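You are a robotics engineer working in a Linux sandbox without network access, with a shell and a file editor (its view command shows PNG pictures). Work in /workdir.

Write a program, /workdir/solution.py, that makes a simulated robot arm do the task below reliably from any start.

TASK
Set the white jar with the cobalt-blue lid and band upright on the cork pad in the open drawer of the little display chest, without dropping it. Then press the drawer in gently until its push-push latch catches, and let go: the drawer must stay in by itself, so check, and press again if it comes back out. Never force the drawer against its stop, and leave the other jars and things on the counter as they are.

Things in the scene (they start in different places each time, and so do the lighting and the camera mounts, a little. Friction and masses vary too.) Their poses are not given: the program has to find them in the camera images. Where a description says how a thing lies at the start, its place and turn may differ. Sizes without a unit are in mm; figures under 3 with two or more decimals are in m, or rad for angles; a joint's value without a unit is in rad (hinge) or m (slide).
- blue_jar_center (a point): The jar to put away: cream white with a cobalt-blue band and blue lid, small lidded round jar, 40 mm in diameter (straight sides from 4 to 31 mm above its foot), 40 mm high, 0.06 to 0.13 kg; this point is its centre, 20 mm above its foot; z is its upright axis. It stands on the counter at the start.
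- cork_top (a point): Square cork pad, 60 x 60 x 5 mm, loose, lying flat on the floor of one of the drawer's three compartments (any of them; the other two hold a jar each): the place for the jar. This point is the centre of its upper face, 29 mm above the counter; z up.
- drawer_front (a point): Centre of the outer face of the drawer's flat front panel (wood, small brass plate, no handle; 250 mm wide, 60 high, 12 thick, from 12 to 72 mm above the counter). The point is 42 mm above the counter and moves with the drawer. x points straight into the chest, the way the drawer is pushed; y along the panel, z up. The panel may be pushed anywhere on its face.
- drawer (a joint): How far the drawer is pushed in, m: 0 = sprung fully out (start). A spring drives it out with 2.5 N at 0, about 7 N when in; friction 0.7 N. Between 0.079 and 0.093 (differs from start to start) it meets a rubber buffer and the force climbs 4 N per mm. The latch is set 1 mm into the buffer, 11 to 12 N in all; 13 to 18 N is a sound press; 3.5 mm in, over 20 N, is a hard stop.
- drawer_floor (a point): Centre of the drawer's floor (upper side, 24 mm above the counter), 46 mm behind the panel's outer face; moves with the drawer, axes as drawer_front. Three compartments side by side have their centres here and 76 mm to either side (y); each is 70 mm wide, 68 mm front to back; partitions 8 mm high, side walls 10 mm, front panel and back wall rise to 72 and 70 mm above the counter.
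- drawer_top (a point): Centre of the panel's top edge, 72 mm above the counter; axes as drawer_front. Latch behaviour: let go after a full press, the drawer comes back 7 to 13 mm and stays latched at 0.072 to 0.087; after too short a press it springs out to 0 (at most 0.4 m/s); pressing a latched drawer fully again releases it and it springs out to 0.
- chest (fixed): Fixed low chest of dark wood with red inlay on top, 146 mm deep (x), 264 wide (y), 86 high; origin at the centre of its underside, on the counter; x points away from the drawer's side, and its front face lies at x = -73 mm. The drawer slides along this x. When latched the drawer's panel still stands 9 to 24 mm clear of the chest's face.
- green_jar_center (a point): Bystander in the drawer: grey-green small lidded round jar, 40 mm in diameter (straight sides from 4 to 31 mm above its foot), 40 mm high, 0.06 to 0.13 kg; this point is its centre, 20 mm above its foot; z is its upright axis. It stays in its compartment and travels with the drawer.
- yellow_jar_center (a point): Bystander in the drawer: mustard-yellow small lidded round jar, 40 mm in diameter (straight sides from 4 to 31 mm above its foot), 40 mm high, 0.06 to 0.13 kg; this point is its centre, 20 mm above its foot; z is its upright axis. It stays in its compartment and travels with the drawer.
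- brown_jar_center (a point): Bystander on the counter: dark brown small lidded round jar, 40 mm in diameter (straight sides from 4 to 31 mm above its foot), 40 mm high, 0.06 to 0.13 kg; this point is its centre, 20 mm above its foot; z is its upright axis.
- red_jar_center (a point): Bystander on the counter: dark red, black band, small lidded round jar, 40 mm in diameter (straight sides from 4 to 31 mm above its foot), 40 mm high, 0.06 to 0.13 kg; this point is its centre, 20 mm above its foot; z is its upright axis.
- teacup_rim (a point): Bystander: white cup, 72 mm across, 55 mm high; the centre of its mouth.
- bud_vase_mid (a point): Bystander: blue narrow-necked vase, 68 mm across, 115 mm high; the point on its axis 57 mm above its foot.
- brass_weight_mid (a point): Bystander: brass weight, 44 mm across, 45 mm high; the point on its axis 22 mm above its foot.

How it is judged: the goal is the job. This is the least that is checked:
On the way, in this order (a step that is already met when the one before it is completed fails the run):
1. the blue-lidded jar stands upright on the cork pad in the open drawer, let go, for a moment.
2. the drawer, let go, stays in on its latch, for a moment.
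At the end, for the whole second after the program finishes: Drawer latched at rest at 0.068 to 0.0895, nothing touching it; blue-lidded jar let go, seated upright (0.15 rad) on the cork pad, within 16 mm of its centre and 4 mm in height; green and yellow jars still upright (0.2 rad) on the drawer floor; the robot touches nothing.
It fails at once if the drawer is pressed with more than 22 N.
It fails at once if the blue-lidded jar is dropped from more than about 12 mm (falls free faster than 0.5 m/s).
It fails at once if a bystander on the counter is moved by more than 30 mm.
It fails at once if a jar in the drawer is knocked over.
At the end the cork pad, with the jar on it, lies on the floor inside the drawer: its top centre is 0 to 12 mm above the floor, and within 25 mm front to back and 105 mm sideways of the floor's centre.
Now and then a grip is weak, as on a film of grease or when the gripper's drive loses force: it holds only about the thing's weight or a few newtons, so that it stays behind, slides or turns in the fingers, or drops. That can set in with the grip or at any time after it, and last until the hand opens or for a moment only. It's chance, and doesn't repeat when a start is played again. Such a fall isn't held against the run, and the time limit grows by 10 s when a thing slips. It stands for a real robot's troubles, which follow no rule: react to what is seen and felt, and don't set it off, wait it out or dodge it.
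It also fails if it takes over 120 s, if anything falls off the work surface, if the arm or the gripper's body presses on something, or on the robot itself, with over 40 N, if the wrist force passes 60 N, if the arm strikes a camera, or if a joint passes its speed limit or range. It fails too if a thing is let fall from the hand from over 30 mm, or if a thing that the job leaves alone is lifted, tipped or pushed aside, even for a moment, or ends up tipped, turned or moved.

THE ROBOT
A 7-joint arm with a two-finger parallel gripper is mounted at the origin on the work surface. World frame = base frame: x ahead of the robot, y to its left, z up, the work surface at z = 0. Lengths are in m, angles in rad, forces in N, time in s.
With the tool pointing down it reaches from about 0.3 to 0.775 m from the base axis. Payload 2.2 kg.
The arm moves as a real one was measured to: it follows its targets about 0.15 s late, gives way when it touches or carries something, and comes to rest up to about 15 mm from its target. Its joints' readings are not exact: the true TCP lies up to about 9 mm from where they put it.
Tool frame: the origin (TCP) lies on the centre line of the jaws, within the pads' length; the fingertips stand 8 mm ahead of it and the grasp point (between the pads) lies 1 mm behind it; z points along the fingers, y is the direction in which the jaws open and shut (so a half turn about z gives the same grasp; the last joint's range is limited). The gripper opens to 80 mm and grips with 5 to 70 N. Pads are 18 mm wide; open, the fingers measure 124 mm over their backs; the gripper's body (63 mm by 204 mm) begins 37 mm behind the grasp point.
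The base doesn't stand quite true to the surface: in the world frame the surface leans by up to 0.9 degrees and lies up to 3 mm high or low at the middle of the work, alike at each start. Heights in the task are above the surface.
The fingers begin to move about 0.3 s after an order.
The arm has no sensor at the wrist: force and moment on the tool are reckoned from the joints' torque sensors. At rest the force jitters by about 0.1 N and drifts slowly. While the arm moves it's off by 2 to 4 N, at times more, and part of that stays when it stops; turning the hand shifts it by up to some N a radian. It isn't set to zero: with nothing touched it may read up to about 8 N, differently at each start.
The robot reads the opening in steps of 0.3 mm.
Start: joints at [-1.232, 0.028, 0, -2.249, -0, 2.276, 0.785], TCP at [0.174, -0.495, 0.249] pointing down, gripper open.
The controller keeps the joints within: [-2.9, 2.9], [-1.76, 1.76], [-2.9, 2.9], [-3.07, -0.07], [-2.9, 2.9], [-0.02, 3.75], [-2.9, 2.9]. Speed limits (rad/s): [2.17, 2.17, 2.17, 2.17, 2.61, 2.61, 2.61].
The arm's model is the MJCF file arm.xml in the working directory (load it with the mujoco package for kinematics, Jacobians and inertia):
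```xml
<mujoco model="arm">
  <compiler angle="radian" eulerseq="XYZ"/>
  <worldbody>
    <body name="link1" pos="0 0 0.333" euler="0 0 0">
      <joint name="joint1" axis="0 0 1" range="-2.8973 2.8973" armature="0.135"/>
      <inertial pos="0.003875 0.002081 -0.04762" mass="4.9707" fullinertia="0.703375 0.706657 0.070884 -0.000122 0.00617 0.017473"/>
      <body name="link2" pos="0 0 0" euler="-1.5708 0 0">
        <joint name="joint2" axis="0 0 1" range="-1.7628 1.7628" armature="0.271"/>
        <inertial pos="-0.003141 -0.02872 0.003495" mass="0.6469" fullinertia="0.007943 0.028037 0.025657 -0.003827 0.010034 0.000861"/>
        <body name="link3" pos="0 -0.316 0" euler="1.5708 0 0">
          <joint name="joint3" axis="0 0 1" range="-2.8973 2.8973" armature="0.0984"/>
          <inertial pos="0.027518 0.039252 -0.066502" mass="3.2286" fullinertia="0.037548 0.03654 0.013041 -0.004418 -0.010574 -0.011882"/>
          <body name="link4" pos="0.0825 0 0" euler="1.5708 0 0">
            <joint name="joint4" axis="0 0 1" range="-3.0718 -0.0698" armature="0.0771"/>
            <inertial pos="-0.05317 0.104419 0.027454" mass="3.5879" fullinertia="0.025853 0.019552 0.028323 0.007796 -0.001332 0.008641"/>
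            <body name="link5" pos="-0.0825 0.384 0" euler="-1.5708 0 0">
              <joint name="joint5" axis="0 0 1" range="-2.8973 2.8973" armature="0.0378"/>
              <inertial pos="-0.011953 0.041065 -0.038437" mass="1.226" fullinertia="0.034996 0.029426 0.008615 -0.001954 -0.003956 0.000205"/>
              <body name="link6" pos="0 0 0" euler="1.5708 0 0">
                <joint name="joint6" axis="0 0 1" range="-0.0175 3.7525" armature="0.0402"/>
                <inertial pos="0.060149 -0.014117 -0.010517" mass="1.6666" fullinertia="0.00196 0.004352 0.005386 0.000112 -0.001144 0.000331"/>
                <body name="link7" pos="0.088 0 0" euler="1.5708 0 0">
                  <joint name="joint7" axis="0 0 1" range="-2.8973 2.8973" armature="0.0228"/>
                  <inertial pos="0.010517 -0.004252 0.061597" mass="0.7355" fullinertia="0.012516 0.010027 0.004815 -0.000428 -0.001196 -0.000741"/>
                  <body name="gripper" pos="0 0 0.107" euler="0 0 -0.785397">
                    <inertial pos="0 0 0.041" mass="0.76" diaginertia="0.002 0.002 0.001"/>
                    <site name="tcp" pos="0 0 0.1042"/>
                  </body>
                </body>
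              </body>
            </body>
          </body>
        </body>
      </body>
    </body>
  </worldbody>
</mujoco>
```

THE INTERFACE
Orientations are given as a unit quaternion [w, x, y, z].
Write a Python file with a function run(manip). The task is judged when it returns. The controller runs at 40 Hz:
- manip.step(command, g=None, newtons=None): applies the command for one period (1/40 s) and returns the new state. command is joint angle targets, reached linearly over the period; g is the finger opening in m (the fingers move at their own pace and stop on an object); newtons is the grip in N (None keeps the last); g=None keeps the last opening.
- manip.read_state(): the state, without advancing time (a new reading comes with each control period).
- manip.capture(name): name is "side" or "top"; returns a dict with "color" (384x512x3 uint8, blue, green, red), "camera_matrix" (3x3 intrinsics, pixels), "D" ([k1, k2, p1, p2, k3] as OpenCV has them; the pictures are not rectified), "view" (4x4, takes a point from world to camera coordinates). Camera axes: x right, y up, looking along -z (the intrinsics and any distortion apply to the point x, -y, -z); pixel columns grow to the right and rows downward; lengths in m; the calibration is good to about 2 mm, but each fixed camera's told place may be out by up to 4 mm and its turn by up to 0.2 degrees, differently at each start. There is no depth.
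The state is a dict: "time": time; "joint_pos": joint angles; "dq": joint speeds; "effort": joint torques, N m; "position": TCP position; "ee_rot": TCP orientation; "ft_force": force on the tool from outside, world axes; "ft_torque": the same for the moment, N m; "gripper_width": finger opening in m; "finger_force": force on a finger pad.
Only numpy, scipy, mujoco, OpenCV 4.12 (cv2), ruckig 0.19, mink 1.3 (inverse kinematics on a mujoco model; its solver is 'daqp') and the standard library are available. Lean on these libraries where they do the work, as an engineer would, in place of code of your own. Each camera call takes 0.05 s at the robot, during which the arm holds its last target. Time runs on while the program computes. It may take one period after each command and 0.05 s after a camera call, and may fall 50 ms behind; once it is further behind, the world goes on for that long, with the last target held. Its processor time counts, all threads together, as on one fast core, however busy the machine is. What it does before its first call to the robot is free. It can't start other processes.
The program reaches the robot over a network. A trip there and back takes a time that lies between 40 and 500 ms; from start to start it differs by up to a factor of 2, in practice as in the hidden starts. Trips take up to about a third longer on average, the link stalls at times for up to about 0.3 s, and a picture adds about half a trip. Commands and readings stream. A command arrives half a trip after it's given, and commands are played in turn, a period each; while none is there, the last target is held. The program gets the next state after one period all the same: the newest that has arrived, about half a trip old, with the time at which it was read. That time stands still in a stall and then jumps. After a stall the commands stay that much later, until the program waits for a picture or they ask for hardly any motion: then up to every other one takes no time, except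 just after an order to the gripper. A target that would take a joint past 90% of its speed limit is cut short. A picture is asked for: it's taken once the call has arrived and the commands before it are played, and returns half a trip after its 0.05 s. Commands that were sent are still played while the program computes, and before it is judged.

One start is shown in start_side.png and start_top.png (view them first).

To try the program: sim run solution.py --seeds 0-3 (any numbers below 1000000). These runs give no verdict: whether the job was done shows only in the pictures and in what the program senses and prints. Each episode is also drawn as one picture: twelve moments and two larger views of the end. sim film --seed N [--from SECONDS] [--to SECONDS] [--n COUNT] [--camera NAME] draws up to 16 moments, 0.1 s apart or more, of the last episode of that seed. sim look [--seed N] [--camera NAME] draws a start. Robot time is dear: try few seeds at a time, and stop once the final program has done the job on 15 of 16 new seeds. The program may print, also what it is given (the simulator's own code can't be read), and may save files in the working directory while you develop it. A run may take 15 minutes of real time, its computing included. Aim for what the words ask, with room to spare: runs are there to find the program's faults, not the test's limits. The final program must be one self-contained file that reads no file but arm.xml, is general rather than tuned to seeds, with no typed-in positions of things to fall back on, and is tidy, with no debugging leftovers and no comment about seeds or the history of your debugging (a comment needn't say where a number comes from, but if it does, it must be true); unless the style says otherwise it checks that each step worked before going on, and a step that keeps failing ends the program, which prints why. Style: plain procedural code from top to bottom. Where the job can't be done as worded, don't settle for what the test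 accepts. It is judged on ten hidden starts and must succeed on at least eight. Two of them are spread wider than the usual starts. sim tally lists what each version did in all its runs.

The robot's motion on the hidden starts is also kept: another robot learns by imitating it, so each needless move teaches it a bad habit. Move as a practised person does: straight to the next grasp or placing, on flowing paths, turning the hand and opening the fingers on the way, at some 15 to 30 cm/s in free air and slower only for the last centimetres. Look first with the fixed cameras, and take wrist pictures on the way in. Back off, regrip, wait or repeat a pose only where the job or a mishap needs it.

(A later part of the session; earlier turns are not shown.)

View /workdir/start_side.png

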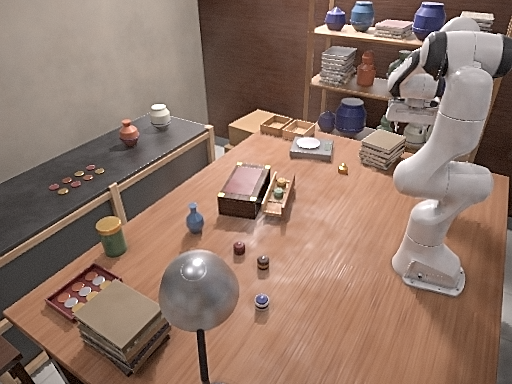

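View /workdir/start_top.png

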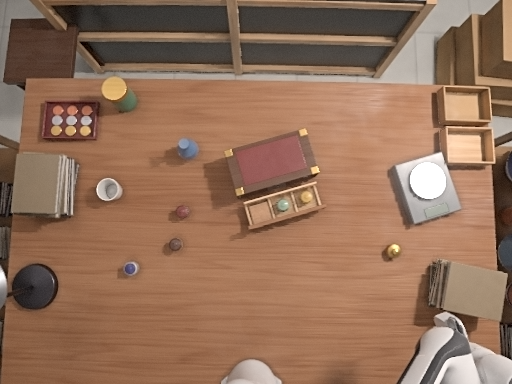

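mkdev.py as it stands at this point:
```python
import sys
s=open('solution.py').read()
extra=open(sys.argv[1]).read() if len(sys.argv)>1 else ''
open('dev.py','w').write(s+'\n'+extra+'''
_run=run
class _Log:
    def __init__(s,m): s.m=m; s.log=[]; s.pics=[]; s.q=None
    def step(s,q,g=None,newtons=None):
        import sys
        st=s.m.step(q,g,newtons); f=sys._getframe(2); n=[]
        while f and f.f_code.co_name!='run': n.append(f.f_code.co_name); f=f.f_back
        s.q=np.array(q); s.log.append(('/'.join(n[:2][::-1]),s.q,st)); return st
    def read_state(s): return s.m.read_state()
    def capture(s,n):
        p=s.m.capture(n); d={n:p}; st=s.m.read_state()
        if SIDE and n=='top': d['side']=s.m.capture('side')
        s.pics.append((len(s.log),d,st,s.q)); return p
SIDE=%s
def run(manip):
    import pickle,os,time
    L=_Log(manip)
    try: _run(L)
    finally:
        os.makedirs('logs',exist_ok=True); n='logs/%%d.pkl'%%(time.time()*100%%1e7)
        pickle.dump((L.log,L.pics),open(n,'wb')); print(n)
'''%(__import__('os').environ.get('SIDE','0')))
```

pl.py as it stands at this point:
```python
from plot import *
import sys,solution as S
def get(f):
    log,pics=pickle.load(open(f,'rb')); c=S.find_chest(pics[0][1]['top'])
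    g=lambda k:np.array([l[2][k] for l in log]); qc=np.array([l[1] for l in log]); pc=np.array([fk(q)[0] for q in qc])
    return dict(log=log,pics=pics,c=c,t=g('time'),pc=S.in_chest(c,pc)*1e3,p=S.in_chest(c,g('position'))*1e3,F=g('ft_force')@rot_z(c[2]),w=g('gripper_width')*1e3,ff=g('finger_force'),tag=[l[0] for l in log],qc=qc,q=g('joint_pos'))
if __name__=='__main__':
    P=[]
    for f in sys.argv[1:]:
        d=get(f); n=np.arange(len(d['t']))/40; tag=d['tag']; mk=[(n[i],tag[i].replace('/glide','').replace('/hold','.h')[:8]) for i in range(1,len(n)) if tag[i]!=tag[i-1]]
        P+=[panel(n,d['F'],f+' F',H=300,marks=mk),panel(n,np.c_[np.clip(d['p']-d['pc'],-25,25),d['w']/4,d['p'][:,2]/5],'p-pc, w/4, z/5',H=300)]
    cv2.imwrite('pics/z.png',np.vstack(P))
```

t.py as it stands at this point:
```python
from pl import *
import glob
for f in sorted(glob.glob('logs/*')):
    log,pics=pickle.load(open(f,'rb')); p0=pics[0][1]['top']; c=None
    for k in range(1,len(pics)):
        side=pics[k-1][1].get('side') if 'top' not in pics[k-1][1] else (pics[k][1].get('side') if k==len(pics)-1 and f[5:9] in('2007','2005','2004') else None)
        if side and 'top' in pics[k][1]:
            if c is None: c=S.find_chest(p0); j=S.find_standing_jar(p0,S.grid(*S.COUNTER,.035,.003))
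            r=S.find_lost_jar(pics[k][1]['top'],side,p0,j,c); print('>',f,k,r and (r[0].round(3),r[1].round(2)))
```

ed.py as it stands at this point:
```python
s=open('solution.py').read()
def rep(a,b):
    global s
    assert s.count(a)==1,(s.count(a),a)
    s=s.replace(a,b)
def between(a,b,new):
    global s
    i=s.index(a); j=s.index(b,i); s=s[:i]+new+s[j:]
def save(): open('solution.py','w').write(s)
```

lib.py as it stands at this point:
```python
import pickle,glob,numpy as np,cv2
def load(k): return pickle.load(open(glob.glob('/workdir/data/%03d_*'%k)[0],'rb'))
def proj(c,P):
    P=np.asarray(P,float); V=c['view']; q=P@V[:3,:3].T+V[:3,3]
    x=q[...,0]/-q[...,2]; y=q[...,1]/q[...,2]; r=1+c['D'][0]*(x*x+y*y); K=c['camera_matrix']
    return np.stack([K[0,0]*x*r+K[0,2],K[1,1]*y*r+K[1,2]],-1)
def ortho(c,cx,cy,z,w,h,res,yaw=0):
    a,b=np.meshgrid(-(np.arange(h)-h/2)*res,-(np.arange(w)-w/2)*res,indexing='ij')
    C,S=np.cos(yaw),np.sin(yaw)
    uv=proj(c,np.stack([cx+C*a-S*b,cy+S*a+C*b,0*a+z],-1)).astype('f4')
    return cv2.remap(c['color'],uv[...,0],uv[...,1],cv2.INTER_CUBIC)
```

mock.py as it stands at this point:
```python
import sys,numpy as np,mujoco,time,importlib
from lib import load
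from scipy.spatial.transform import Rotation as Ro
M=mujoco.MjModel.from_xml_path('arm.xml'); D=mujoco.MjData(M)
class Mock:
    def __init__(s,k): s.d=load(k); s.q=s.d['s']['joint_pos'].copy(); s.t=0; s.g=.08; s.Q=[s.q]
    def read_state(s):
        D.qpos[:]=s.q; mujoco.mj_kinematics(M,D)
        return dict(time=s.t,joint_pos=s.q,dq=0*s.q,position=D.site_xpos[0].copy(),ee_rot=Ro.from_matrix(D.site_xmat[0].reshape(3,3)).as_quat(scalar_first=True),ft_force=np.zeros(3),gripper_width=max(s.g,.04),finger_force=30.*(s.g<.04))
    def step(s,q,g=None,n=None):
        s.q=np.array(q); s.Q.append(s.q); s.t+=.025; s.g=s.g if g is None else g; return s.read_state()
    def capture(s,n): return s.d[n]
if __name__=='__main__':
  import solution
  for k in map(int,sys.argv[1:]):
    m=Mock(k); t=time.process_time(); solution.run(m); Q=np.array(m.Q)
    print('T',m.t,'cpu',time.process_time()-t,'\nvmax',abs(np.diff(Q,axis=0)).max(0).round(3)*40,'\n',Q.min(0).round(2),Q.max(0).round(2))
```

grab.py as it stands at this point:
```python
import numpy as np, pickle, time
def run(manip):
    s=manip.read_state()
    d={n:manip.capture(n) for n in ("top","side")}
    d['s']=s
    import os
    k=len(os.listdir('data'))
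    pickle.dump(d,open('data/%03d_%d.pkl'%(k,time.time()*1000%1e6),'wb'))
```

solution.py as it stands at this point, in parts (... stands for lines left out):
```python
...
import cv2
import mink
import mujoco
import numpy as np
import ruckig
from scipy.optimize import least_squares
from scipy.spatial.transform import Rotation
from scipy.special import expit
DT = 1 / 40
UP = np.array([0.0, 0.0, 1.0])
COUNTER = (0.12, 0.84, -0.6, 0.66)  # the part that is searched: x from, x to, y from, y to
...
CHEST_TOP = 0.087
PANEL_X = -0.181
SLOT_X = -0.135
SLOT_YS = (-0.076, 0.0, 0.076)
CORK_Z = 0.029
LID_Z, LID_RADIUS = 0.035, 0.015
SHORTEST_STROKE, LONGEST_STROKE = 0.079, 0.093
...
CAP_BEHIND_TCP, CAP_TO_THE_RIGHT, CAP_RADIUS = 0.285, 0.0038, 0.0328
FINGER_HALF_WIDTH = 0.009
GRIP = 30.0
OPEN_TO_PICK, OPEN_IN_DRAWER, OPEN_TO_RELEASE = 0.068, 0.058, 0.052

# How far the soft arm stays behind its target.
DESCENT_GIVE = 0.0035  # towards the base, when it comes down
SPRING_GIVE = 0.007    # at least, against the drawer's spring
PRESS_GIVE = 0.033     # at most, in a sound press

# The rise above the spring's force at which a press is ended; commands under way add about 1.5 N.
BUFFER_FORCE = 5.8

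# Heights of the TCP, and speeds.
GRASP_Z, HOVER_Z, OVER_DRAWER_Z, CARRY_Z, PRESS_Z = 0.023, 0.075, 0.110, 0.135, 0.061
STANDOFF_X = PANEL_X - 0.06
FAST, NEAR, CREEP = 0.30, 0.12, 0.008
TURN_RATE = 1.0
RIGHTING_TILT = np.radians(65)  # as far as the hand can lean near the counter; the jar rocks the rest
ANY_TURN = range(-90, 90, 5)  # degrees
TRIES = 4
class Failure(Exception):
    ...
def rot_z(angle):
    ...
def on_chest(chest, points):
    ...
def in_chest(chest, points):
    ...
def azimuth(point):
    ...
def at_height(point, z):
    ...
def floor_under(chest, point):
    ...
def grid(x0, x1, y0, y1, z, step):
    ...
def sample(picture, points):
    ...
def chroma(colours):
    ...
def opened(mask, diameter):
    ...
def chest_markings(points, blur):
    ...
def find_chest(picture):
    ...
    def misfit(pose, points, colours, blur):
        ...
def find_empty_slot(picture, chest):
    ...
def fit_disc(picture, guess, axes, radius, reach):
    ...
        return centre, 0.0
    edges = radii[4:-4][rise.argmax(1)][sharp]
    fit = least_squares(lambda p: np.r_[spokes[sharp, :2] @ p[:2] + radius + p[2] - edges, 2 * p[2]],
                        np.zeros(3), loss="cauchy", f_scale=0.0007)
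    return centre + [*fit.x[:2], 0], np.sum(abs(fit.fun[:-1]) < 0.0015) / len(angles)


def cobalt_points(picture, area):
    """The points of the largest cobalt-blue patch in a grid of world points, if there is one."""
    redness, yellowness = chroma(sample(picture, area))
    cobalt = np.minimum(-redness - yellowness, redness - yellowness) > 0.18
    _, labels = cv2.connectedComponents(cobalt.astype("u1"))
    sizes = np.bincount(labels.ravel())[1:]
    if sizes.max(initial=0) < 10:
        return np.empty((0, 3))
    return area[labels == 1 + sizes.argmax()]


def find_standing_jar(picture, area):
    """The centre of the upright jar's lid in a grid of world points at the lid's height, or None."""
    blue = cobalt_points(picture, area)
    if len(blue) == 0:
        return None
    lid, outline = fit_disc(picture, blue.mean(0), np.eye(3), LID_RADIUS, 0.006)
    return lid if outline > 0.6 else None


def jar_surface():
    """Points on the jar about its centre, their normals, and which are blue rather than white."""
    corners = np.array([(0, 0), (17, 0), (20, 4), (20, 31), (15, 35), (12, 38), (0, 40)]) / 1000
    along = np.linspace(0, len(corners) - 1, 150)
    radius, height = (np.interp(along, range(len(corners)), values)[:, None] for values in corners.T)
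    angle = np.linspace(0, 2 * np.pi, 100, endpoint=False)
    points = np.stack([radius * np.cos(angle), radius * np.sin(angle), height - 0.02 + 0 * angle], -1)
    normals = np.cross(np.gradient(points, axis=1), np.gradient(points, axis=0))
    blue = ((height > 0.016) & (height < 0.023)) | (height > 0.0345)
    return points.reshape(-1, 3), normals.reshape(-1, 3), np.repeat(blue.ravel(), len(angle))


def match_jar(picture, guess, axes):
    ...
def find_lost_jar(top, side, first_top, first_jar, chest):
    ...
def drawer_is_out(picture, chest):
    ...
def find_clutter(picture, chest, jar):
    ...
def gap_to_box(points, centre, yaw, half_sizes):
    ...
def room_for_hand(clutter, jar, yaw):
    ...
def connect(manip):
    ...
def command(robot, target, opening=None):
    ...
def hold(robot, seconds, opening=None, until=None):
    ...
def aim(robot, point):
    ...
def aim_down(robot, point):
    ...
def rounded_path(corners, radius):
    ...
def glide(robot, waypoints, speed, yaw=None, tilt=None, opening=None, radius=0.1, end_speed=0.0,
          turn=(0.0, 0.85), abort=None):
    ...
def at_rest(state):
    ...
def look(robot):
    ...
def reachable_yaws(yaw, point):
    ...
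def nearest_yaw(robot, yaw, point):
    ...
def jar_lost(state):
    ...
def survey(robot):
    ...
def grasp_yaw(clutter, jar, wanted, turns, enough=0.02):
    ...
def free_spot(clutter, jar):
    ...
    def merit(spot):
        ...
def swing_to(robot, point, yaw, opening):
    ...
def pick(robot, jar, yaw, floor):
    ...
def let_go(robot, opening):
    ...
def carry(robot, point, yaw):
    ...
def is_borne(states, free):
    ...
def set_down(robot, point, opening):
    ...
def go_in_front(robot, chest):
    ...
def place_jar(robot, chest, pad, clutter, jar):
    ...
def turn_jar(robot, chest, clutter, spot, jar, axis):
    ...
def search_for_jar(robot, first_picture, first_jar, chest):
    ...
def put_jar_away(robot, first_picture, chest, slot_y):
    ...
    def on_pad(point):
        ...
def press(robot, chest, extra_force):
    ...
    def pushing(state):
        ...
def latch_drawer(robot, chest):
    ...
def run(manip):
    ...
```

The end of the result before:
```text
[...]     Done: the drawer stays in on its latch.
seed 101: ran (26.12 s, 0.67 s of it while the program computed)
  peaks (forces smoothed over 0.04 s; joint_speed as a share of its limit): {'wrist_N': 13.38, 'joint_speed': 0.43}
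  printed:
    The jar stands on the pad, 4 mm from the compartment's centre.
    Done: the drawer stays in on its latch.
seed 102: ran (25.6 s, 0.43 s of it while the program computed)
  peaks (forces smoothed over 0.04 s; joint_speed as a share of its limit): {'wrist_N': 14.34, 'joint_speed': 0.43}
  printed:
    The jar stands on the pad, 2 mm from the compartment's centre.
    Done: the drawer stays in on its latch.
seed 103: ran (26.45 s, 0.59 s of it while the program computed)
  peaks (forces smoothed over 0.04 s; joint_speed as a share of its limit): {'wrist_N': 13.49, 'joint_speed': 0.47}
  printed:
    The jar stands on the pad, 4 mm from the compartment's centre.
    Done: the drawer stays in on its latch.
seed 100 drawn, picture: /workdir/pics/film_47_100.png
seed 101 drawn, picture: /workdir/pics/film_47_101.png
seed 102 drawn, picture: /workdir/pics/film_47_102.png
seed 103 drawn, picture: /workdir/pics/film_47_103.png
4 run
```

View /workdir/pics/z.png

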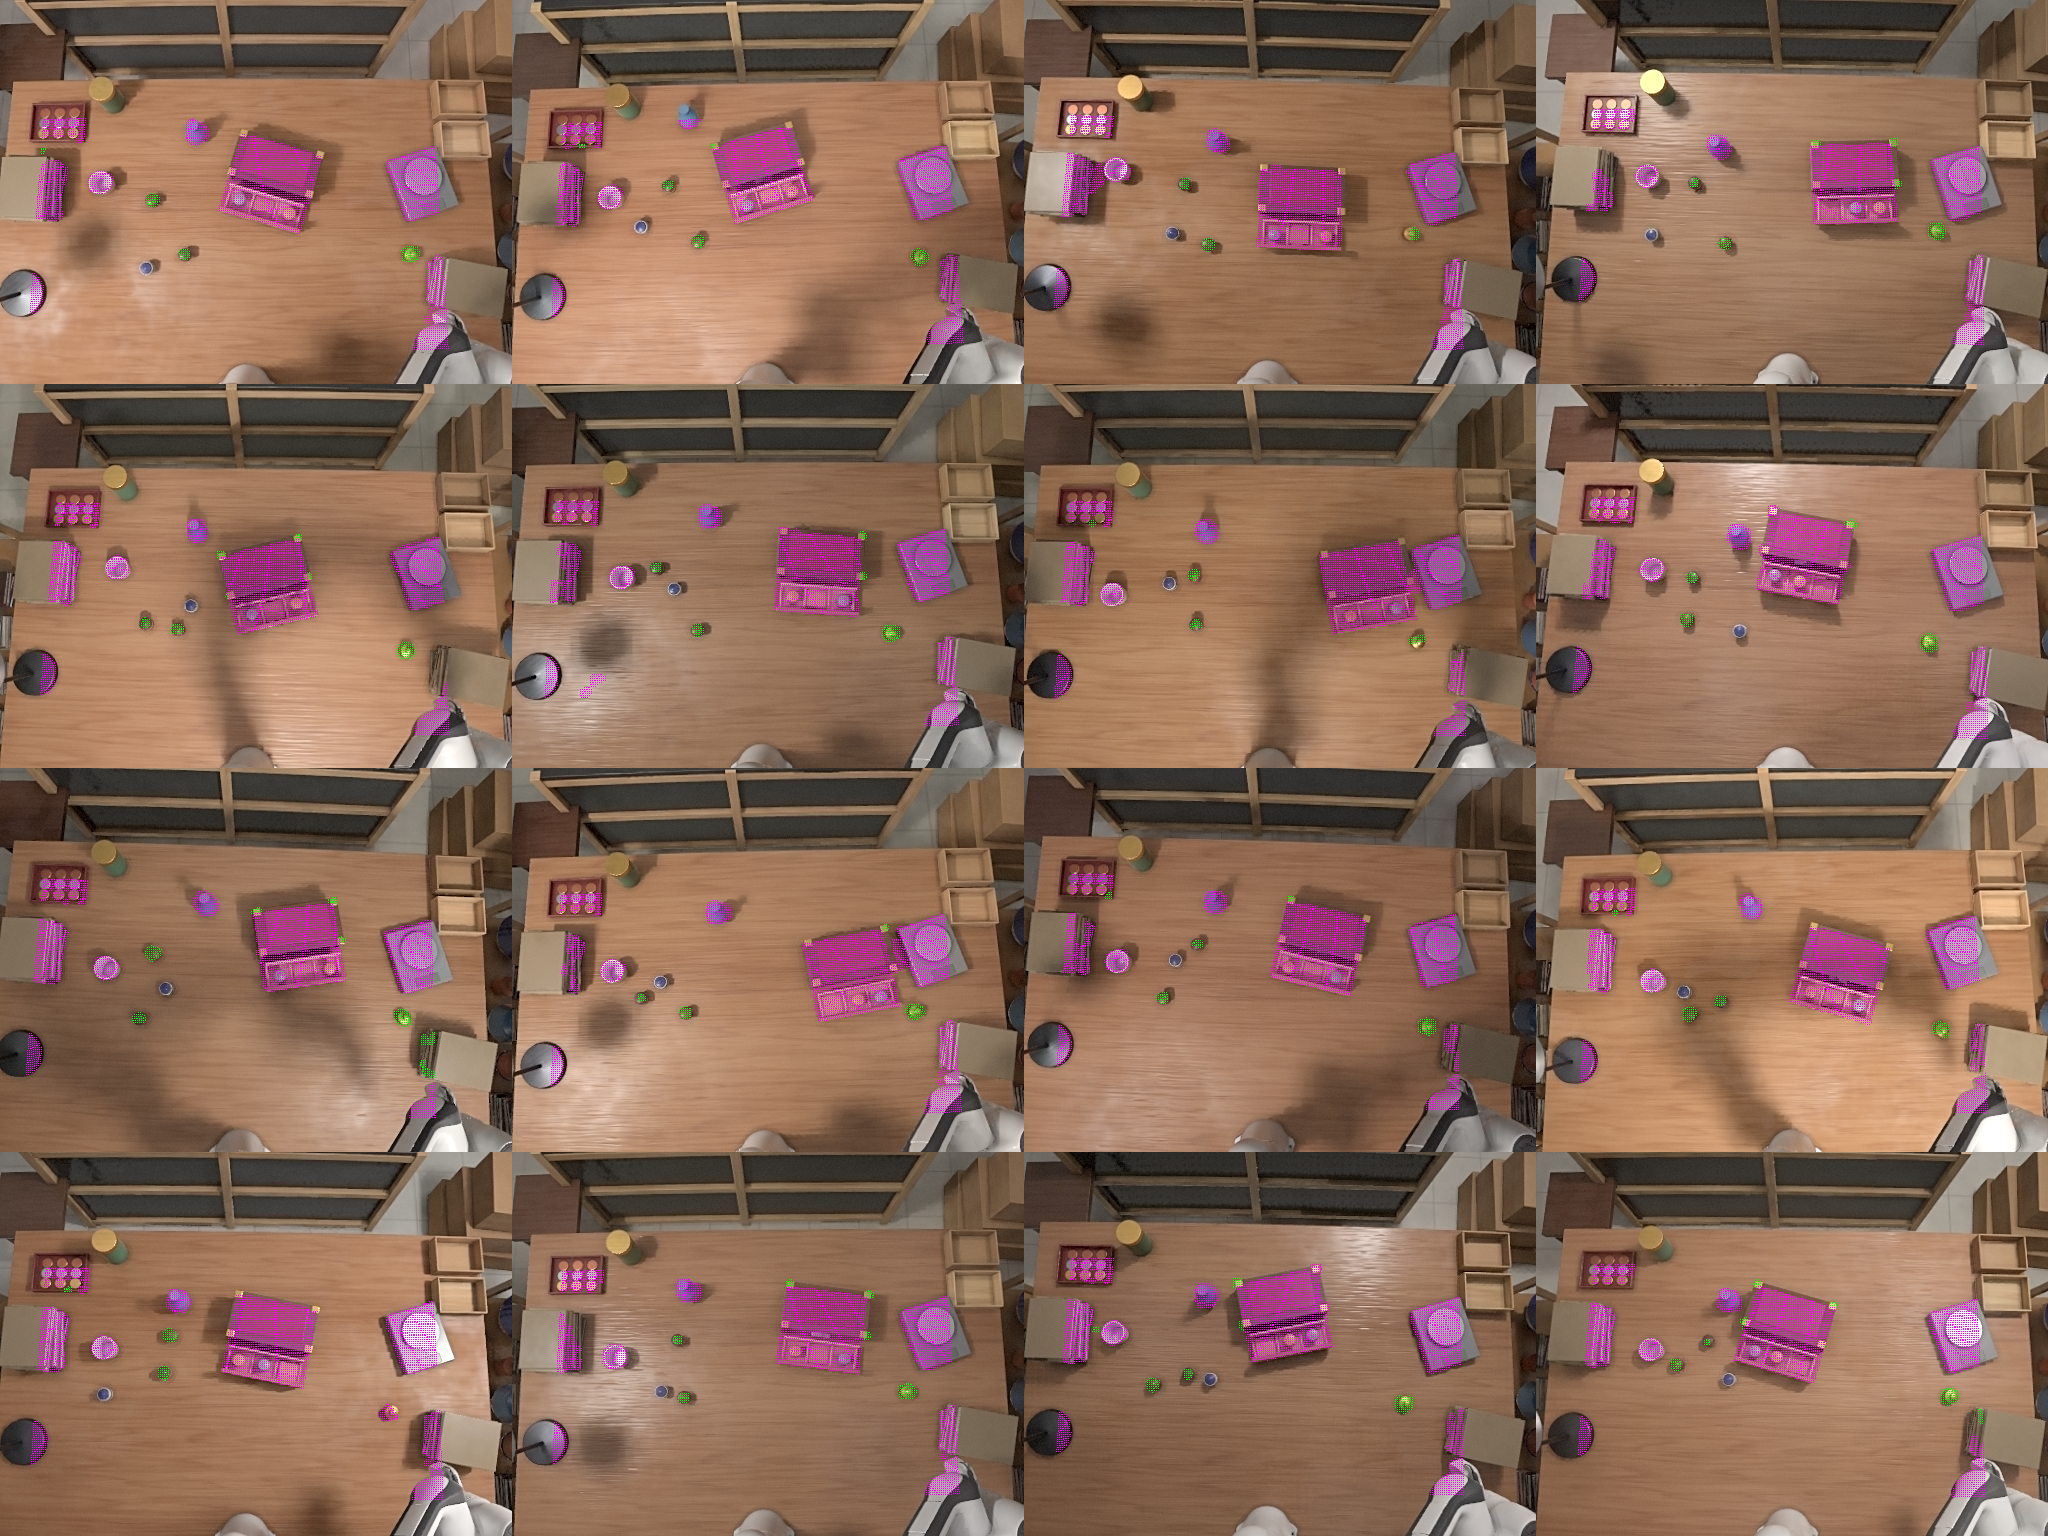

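```bash
cd /workdir; sed -i 's/^BUFFER_FORCE = 5.8/BUFFER_FORCE = 6.4/' solution.py; python mkdev.py; sim run solution.py --seeds 200-207 | grep -v drawn
```

```text
seed 200: ran (42.93 s, 1.56 s of it while the program computed)
  peaks (forces smoothed over 0.04 s; joint_speed as a share of its limit): {'wrist_N': 15.35, 'joint_speed': 0.4}
  printed:
    The jar is not on the pad: looking for it.
    The jar is not on the pad: looking for it.
    The jar stands on the pad, 2 mm from the compartment's centre.
    Done: the drawer stays in on its latch.
seed 201: ran (29.6 s, 2.19 s of it while the program computed)
  peaks (forces smoothed over 0.04 s; joint_speed as a share of its limit): {'wrist_N': 16.12, 'joint_speed': 0.35}
  printed:
    The jar stands on the pad, 3 mm from the compartment's centre.
    Done: the drawer stays in on its latch.
seed 202: ran (27.1 s, 2.24 s of it while the program computed)
  peaks (forces smoothed over 0.04 s; joint_speed as a share of its limit): {'wrist_N': 14.56, 'joint_speed': 0.43}
  printed:
    The jar stands on the pad, 2 mm from the compartment's centre.
    Done: the drawer stays in on its latch.
seed 203: ran (28.74 s, 1.82 s of it while the program computed)
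  peaks (forces smoothed over 0.04 s; joint_speed as a share of its limit): {'wrist_N': 17.35, 'joint_speed': 0.4}
  printed:
    The jar stands on the pad, 4 mm from the compartment's centre.
    Done: the drawer stays in on its latch.
seed 204: ran (26.31 s, 0.31 s of it while the program computed)
  peaks (forces smoothed over 0.04 s; joint_speed as a share of its limit): {'wrist_N': 17.51, 'joint_speed': 0.52}
  printed:
    The jar stands on the pad, 3 mm from the compartment's centre.
    Done: the drawer stays in on its latch.
seed 205: ran (26.63 s, 0.17 s of it while the program computed)
  peaks (forces smoothed over 0.04 s; joint_speed as a share of its limit): {'wrist_N': 16.2, 'joint_speed': 0.34}
  printed:
    The jar stands on the pad, 5 mm from the compartment's centre.
    Done: the drawer stays in on its latch.
seed 206: ran (28.85 s, 0.47 s of it while the program computed)
  peaks (forces smoothed over 0.04 s; joint_speed as a share of its limit): {'wrist_N': 15.67, 'joint_speed': 0.39}
  printed:
    The jar stands on the pad, 4 mm from the compartment's centre.
    Done: the drawer stays in on its latch.
seed 207: ran (26.79 s, 0.25 s of it while the program computed)
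  peaks (forces smoothed over 0.04 s; joint_speed as a share of its limit): {'wrist_N': 17.16, 'joint_speed': 0.38}
  printed:
    The jar stands on the pad, 2 mm from the compartment's centre.
    Done: the drawer stays in on its latch.
8 run
```

```bash
cd /workdir; sim film --seed 200 --from 6 --to 29 --n 16 --camera top; ls -t pics | head -3; python - <<'E'
import pickle,glob,numpy as np
for f in sorted(glob.glob('logs/*'))[-14:]:
    log,pics=pickle.load(open(f,'rb')); t=np.array([l[2]['time'] for l in log]); P={p[0] for p in pics}
    print(f,round(t[0],2),[(log[i][0][:12],round(t[i]-t[i-1],2)) for i in range(1,len(t)) if t[i]-t[i-1]>0.2 and not any(0<=i-p<3 for p in P)][:6])
E
```

```text
picture: /workdir/pics/part_1_200.png
part_1_200.png
film_55_207.png
film_55_206.png
logs/1990224.pkl 0.88 [('swing_to/gli', np.float64(0.25))]
logs/2004866.pkl 2.52 []
logs/2005016.pkl 1.59 [('glide/comman', np.float64(0.21))]
logs/2005155.pkl 2.05 [('glide/comman', np.float64(0.22))]
logs/2007141.pkl 1.37 [('glide/comman', np.float64(0.26))]
logs/2043938.pkl 0.8 [('glide/comman', np.float64(0.23)), ('glide/comman', np.float64(0.23))]
logs/2044494.pkl 1.01 [('hold/command', np.float64(0.26))]
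logs/2047203.pkl 0.97 [('glide/comman', np.float64(0.21)), ('press/comman', np.float64(0.27))]
logs/2068315.pkl 0.87 []
logs/2072878.pkl 0.72 [('hold/command', np.float64(0.25))]
logs/2087959.pkl 0.61 [('hold/command', np.float64(0.2))]
logs/2106333.pkl 0.57 [('press/comman', np.float64(0.27))]
logs/2118087.pkl 0.87 [('glide/comman', np.float64(0.21)), ('glide/comman', np.float64(0.23)), ('hold/command', np.float64(0.27))]
logs/2124615.pkl 0.83 [('glide/comman', np.float64(0.23))]
```

View /workdir/pics/part_1_200.png

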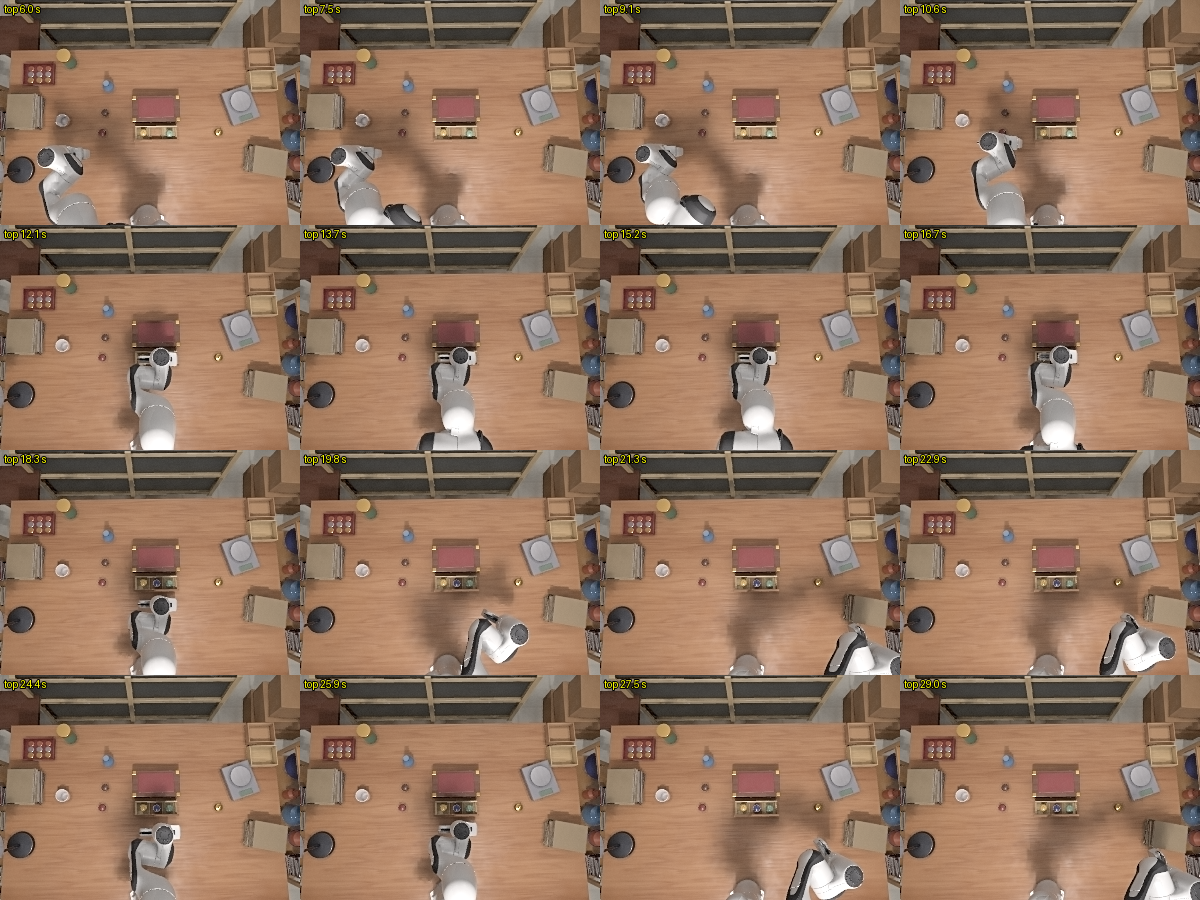

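```bash
cd /workdir; sim run dev.py --seeds 200 | tee o.txt; cat > t.py <<'E'
from pl import *
import glob
T=[]
for f in sorted(glob.glob('logs/*')):
    log,pics=pickle.load(open(f,'rb')); p0=pics[0][1]['top']; c=S.find_chest(p0); y=S.find_empty_slot(p0,c); pad=S.on_chest(c,[S.SLOT_X,y,S.CORK_Z])
    A=pad+S.grid(-.033,.033,-.036,.036,S.LID_Z,.003)@S.rot_z(c[2]).T
    for i,p,s,q in pics[1:]:
        l=S.in_chest(c,s['position'])
        if 'top' in p and abs(l[0]+.24)<.02 and abs(l[1])<.02 and l[2]<.066:
            b=S.cobalt_points(p['top'],A); r,yy=S.chroma(S.sample(p['top'],A)); cb=np.minimum(-r-yy,r-yy)
            o=S.fit_disc(p['top'],b.mean(0) if len(b) else pad+[0,0,.035],np.eye(3),.015,.006)[1]
            print(f,len(b),np.sort(cb.ravel())[-30].round(2),round(o,2))
            T.append(S.sample(p['top'],pad+S.grid(-.04,.04,-.04,.04,.035,.0004)[::-1,::-1]))
while len(T)%8: T.append(0*T[0])
cv2.imwrite('pics/z.png',np.vstack([np.hstack(T[i:i+8]) for i in range(0,len(T),8)]).astype('u1'))
E
python t.py
```

View /workdir/pics/z.png

```text
seed 200: ran (26.82 s, 0.19 s of it while the program computed)
  peaks (forces smoothed over 0.04 s; joint_speed as a share of its limit): {'wrist_N': 15.93, 'joint_speed': 0.36}
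  printed:
    The jar stands on the pad, 2 mm from the compartment's centre.
    Done: the drawer stays in on its latch.
    logs/2190092.pkl
seed 200 drawn, picture: /workdir/pics/film_56_200.png
1 run
logs/1962350.pkl 59 0.29 0.93
logs/1962350.pkl 0 -0.06 0.0
logs/1962879.pkl 69 0.33 0.95
logs/1962879.pkl 0 -0.44 0.0
logs/1963200.pkl 68 0.33 0.83
logs/1963200.pkl 0 -0.53 0.0
logs/1986168.pkl 53 0.28 0.9
logs/1986555.pkl 62 0.32 0.88
logs/1986647.pkl 27 0.18 0.87
logs/1986796.pkl 66 0.33 0.95
logs/1990174.pkl 64 0.33 0.87
logs/1990224.pkl 58 0.3 0.88
logs/2043938.pkl 55 0.28 0.92
logs/2044494.pkl 60 0.32 0.63
logs/2047203.pkl 53 0.3 0.87
logs/2068315.pkl 58 0.31 0.82
logs/2072878.pkl 48 0.26 0.73
logs/2106333.pkl 60 0.32 0.72
logs/2118087.pkl 58 0.29 0.98
logs/2190092.pkl 63 0.33 0.65
```

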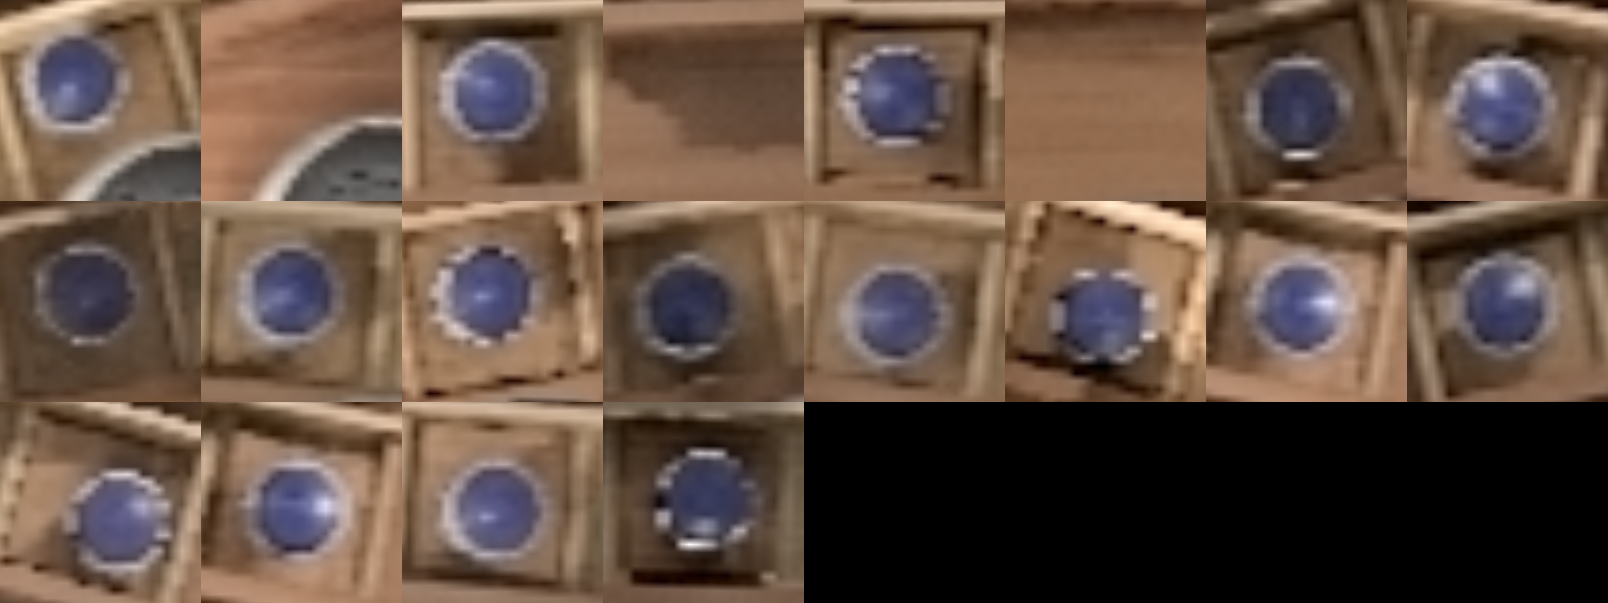

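```bash
cd /workdir; cp solution.py old.py; python - <<'E'
from ed import *
between('def cobalt_points','def jar_surface','''def cobalt_points(picture, area):
    """In a grid of world points, those of the blue patch with the most deep cobalt, if there is one."""
    redness, yellowness = chroma(sample(picture, area))
    cobalt = np.minimum(-redness - yellowness, redness - yellowness)
    count, labels = cv2.connectedComponents((cobalt > 0.06).astype("u1"), connectivity=4)
    deep = np.bincount(labels[cobalt > 0.16], minlength=count)
    return area[labels == deep.argmax()] if deep.max() >= 8 else np.empty((0, 3))


def find_standing_jar(picture, area):
    """The centre of the upright jar's lid in a grid of world points at the lid's height, or None."""
    blue = cobalt_points(picture, area)
    if len(blue) == 0:
        return None
    narrow, wide = 2 * np.sqrt(np.linalg.eigvalsh(np.cov(blue[:, :2].T)).clip(0))
    whole_and_round = 0.75 * LID_RADIUS < narrow and wide < 1.25 * LID_RADIUS and narrow > 0.75 * wide
    return blue.mean(0) if whole_and_round else None


''')
save()
E
cat > t.py <<'E'
from pl import *
import glob,old as O
from lib import load
np.set_printoptions(precision=1,suppress=True)
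def rep(n,pic,A):
    b=S.cobalt_points(pic,A); a=S.find_standing_jar(pic,A); o=O.find_standing_jar(pic,A)
    if len(b) or o is not None: print(n,len(b),2e3*np.sqrt(np.linalg.eigvalsh(np.cov(b[:,:2].T))) if len(b) else 0,a is not None,o is not None,(a-o)[:2]*1e3 if a is not None and o is not None else '')
C=S.grid(*S.COUNTER,.035,.003)
for k in range(18):
    try: rep(k,load(k)['top'],C)
    except IndexError: pass
for f in sorted(glob.glob('logs/*')):
    log,pics=pickle.load(open(f,'rb')); p0=pics[0][1]['top']; c=S.find_chest(p0); y=S.find_empty_slot(p0,c); pad=S.on_chest(c,[S.SLOT_X,y,S.CORK_Z])
    A=pad+S.grid(-.033,.033,-.036,.036,S.LID_Z,.003)@S.rot_z(c[2]).T; out=[]
    for k,(i,p,s,q) in enumerate(pics):
        l=S.in_chest(c,s['position'])
        if 'top' not in p: continue
        if abs(l[0]+.24)<.02 and abs(l[1])<.02 and l[2]<.08: rep(f+' pad',p['top'],A); out.append(int(S.drawer_is_out(p['top'],c)))
        elif k and s['position'][1]<-.28: rep(f+' home%d'%k,p['top'],C)
    print('    out:',out)
E
python t.py
```

```text
0 80 [14.9 15.5] True True [ 0.6 -1.4]
1 78 [14.4 15.7] True True [1.5 0.1]
2 81 [15.2 15.4] True True [ 0.3 -0.1]
3 81 [14.5 16.3] True True [-0.4 -0.2]
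4 80 [14.9 15.6] True True [0.2 0.4]
5 83 [15. 16.] True True [0.8 0.2]
6 69 [14.1 14.1] True True [ 0.9 -0.1]
7 84 [15.2 16. ] True True [-0.5 -0.2]
8 89 [15.6 16.6] True True [-0.4  0.1]
9 81 [14.6 16.1] True True [0.4 0.1]
10 68 [13.8 14.2] True True [-0.4 -0.2]
11 77 [14.5 15.5] True True [-0.  -0.7]
12 89 [15.4 16.7] True True [-0.5 -0.4]
13 78 [14.9 15.2] True True [-0.2  0.4]
14 87 [15.2 16.5] True True [-0.9  0. ]
15 76 [14.8 14.8] True True [-0.1 -0.2]
logs/1962350.pkl pad 81 [14.8 15.8] True True [-0.1 -0.3]
    out: [1, 0]
logs/1962879.pkl pad 93 [16.1 16.7] True True [ 0.2 -0.4]
    out: [1, 0]
logs/1963200.pkl pad 87 [15.6 16.2] True True [ 0.2 -0.7]
    out: [1, 0]
logs/1986168.pkl pad 76 [14.4 15.3] True True [0.5 0.2]
    out: [1, 0]
logs/1986555.pkl pad 89 [15.4 16.7] True True [ 0.3 -0.5]
    out: [1, 0]
logs/1986647.pkl pad 61 [12.9 13.8] True True [ 1.1 -0.5]
    out: [1, 0]
logs/1986796.pkl pad 87 [15.2 16.6] True True [ 0.  -0.1]
    out: [1, 0]
logs/1990174.pkl pad 83 [15.3 15.7] True True [ 1.5 -0.2]
    out: [1, 0]
logs/1990224.pkl pad 78 [14.8 15.3] True True [-0.5  0.8]
    out: [1, 0]
    out: []
    out: []
    out: []
    out: []
logs/2043938.pkl home9 70 [13.7 14.9] True True [-0.1 -1. ]
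logs/2043938.pkl home10 71 [13.9 14.8] True True [-0.3 -1.1]
logs/2043938.pkl pad 79 [15.  15.2] True True [-0.6 -0.5]
    out: [1, 0]
logs/2044494.pkl home9 78 [14.8 15.3] True True [ 0.1 -0.1]
logs/2044494.pkl home10 78 [14.8 15.3] True True [ 0.2 -0.1]
logs/2044494.pkl pad 80 [14.6 15.9] True True [-1.1  1. ]
    out: [1, 0]
logs/2047203.pkl home14 82 [15.  15.8] True True [-0.1  0.7]
logs/2047203.pkl home15 82 [15.  15.8] True True [-0.3  0.7]
logs/2047203.pkl pad 77 [14.4 15.6] True True [0.6 0.8]
    out: [1, 0]
logs/2068315.pkl home5 87 [15.6 16.2] True True [-0.5  0.3]
logs/2068315.pkl pad 85 [15.  16.5] True True [-0.1  0.4]
logs/2068315.pkl pad 83 [14.9 16.2] True True [-0.2  0.3]
    out: [1, 1, 0]
logs/2072878.pkl pad 77 [14.6 15.4] True True [ 0.5 -0.1]
    out: [1, 0]
    out: []
logs/2106333.pkl home14 89 [15.3 16.8] True True [-0.4 -0.1]
logs/2106333.pkl pad 82 [14.8 16.1] True True [1.2 0.5]
    out: [1, 0]
logs/2118087.pkl home11 73 [14.2 14.9] True True [ 0.2 -0.6]
logs/2118087.pkl pad 83 [15.3 15.7] True True [-0.7  0.2]
    out: [1, 0]
logs/2124615.pkl home17 85 [15.5 16. ] True True [0.1 0.7]
logs/2124615.pkl home21 91 [16.  16.6] True True [-1.1  0. ]
logs/2124615.pkl home25 90 [15.7 16.6] True True [-0.8  0.2]
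    out: []
logs/2190092.pkl pad 89 [15.6 16.5] True True [0.5 0.2]
    out: [1, 0]
```

```bash
cd /workdir; env | grep -i thread; cat > t4.py <<'E'
from mock import *
import solution as S, cv2
cv2.setNumThreads(1); m=Mock(1)
def T(n,f):
    t=time.process_time(); w=time.time(); r=f(); print(n,round(time.process_time()-t,3),round(time.time()-w,3)); return r
r=T('connect',lambda:S.connect(m)); pic=m.capture('top')
for i in range(2):
    c=T('chest',lambda:S.find_chest(pic)); j=T('jar',lambda:S.find_standing_jar(pic,S.grid(*S.COUNTER,.035,.003))); cl=T('clut',lambda:S.find_clutter(pic,c,j)); T('yaw',lambda:S.grasp_yaw(cl,j,c[2],S.ANY_TURN)); T('cmd',lambda:S.command(r,r['target'])); T('look',lambda:S.look(r))
E
python t4.py; echo; OPENBLAS_NUM_THREADS=1 python t4.py | head -7
```

```text
connect 0.004 0.004
chest 0.446 0.347
jar 0.06 0.018
clut 0.077 0.03
yaw 0.014 0.005
cmd 0.009 0.003
look 0.069 0.024
chest 0.572 0.408
jar 0.025 0.013
clut 0.046 0.024
yaw 0.01 0.003
cmd 0.001 0.001
look 0.054 0.023

connect 0.012 0.025
chest 0.398 0.535
jar 0.017 0.025
clut 0.039 0.047
yaw 0.006 0.008
cmd 0.002 0.002
look 0.022 0.026
```

```bash
cd /workdir; md5sum solution.py; (cat stage.py; echo "TRIG=lambda r,n: n=='carry'; AT=70; DUR=10; WEAK=0") > x.py; python mkdev.py x.py; sim run dev.py --seeds 16 | grep -v drawn; sim run solution.py --seeds 300-307 | grep -v -e drawn -e printed
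```

```text
17b4825794cbdf5671217cf3c95e9a5a  solution.py
seed 16: ran (93.3 s, 2.12 s of it while the program computed)
  peaks (forces smoothed over 0.04 s; joint_speed as a share of its limit): {'wrist_N': 27.05, 'joint_speed': 0.6}
  printed:
    staged 7.1083
    The jar is not on the pad: looking for it.
    The jar is not on the pad: looking for it.
    The jar is not on the pad: looking for it.
    The jar is not on the pad: looking for it.
    The jar stands on the pad, 3 mm from the compartment's centre.
    Done: the drawer stays in on its latch.
    logs/2217141.pkl
1 run
seed 300: ran (2.02 s, 0.21 s of it while the program computed)
  peaks (forces smoothed over 0.04 s; joint_speed as a share of its limit): {'wrist_N': 0.05, 'joint_speed': 0.0}
    Stopped: no jar with a blue lid stands on the counter
seed 301: ran (26.78 s, 0.2 s of it while the program computed)
  peaks (forces smoothed over 0.04 s; joint_speed as a share of its limit): {'wrist_N': 15.69, 'joint_speed': 0.41}
    The jar stands on the pad, 3 mm from the compartment's centre.
    Done: the drawer stays in on its latch.
seed 302: ran (24.56 s, 0.23 s of it while the program computed)
  peaks (forces smoothed over 0.04 s; joint_speed as a share of its limit): {'wrist_N': 15.29, 'joint_speed': 0.41}
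    The jar stands on the pad, 2 mm from the compartment's centre.
    Done: the drawer stays in on its latch.
seed 303: ran (23.96 s, 0.2 s of it while the program computed)
  peaks (forces smoothed over 0.04 s; joint_speed as a share of its limit): {'wrist_N': 15.03, 'joint_speed': 0.36}
    The jar stands on the pad, 0 mm from the compartment's centre.
    Done: the drawer stays in on its latch.
seed 304: ran (25.07 s, 0.34 s of it while the program computed)
  peaks (forces smoothed over 0.04 s; joint_speed as a share of its limit): {'wrist_N': 15.5, 'joint_speed': 0.4}
    The jar stands on the pad, 1 mm from the compartment's centre.
    Done: the drawer stays in on its latch.
seed 305: ran (24.13 s, 0.14 s of it while the program computed)
  peaks (forces smoothed over 0.04 s; joint_speed as a share of its limit): {'wrist_N': 16.82, 'joint_speed': 0.54}
    The jar stands on the pad, 1 mm from the compartment's centre.
    Done: the drawer stays in on its latch.
seed 306: ran (26.67 s, 0.23 s of it while the program computed)
  peaks (forces smoothed over 0.04 s; joint_speed as a share of its limit): {'wrist_N': 15.16, 'joint_speed': 0.34}
    The jar stands on the pad, 3 mm from the compartment's centre.
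    Done: the drawer stays in on its latch.
seed 307: ran (24.92 s, 0.12 s of it while the program computed)
  peaks (forces smoothed over 0.04 s; joint_speed as a share of its limit): {'wrist_N': 15.71, 'joint_speed': 0.34}
    The jar stands on the pad, 4 mm from the compartment's centre.
    Done: the drawer stays in on its latch.
8 run
```

```bash
cd /workdir; sim run grab.py --seeds 300 | head -1; ls data | tail -1; python - <<'E'
from lib import *
import solution as S, old as O, vis
pic=load(16)['top']; C=S.grid(*S.COUNTER,.035,.003); b=S.cobalt_points(pic,C); print(len(b),b.mean(0),2e3*np.sqrt(np.linalg.eigvalsh(np.cov(b[:,:2].T))),O.find_standing_jar(pic,C))
r,y=S.chroma(S.sample(pic,C)); cb=np.minimum(-r-y,r-y)
n,l=cv2.connectedComponents((cb>.06).astype('u1'),connectivity=4)
for k in range(1,n):
    if (l==k).sum()>8: print(C[l==k].mean(0),(l==k).sum(),(cb[l==k]>.16).sum(),np.sort(cb[l==k])[::-1][[0,5,8]])
cv2.imwrite('pics/z.png',cv2.resize(pic['color'],None,fx=3,fy=3,interpolation=2))
E
```

View /workdir/pics/z.png

```text
seed 300: ran (2.32 s)
016_266132.pkl
0 [nan nan nan] [nan nan] None
[0.42675 0.2635  0.035  ] 36 2 [0.16361856 0.14934444 0.14304066]
[0.77010588 0.19969412 0.035     ] 255 0 [0.12757874 0.1197958  0.11485291]
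<stdin>:3: RuntimeWarning: Mean of empty slice.
numpy/_core/_methods.py:136: RuntimeWarning: invalid value encountered in divide
  ret = um.true_divide(
numpy/lib/_function_base_impl.py:571: RuntimeWarning: Mean of empty slice.
  avg = a.mean(axis, **keepdims_kw)
<stdin>:3: RuntimeWarning: Degrees of freedom <= 0 for slice
numpy/lib/_function_base_impl.py:2914: RuntimeWarning: divide by zero encountered in divide
  c *= np.true_divide(1, fact)
numpy/lib/_function_base_impl.py:2914: RuntimeWarning: invalid value encountered in multiply
  c *= np.true_divide(1, fact)
```

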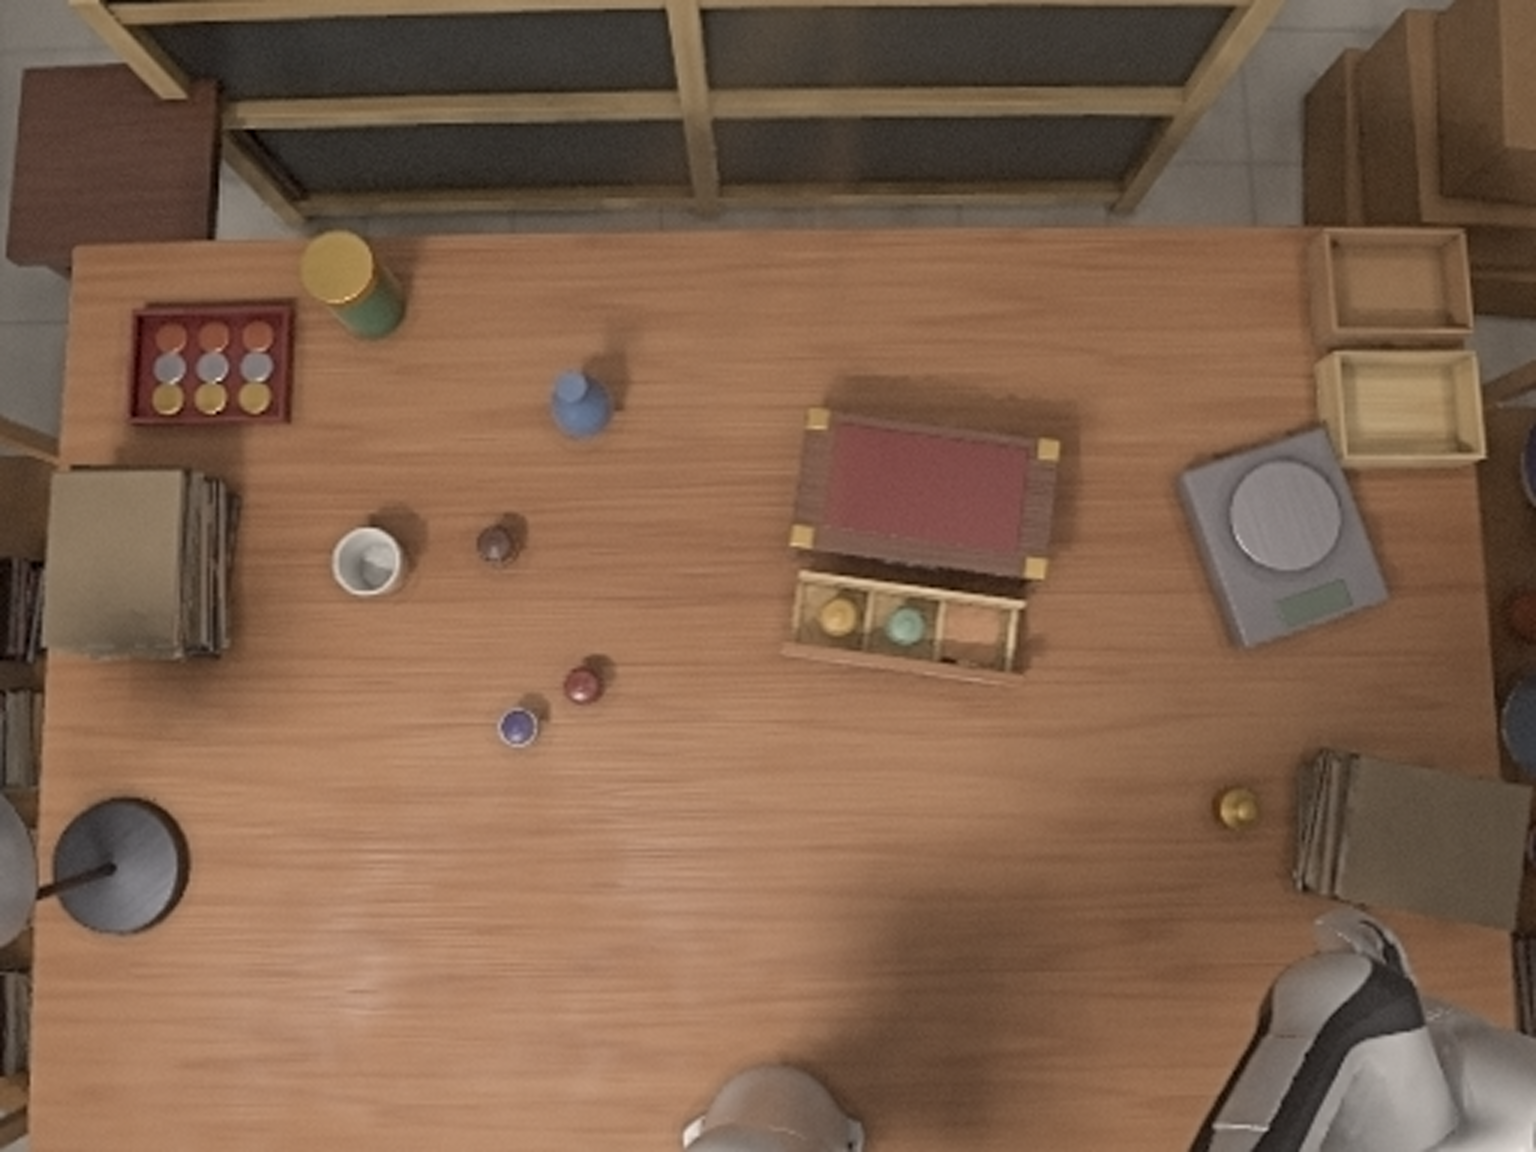

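```bash
cd /workdir; mkdir -p looks; time (for s in $(seq 1000 1079); do echo $s; done | xargs -P4 -I{} sh -c 'p=$(sim look --seed {} --camera top | sed "s/picture: //"); cp $p looks/{}.png'); python -c "
import cv2,glob; print(len(glob.glob('looks/*')),cv2.imread('looks/1000.png').shape)"; md5sum looks/* | cut -c1-32 | sort -u | wc -l
```

```text
80 (384, 512, 3)
80

real	1m52.154s
user	0m3.943s
sys	0m1.330s
```

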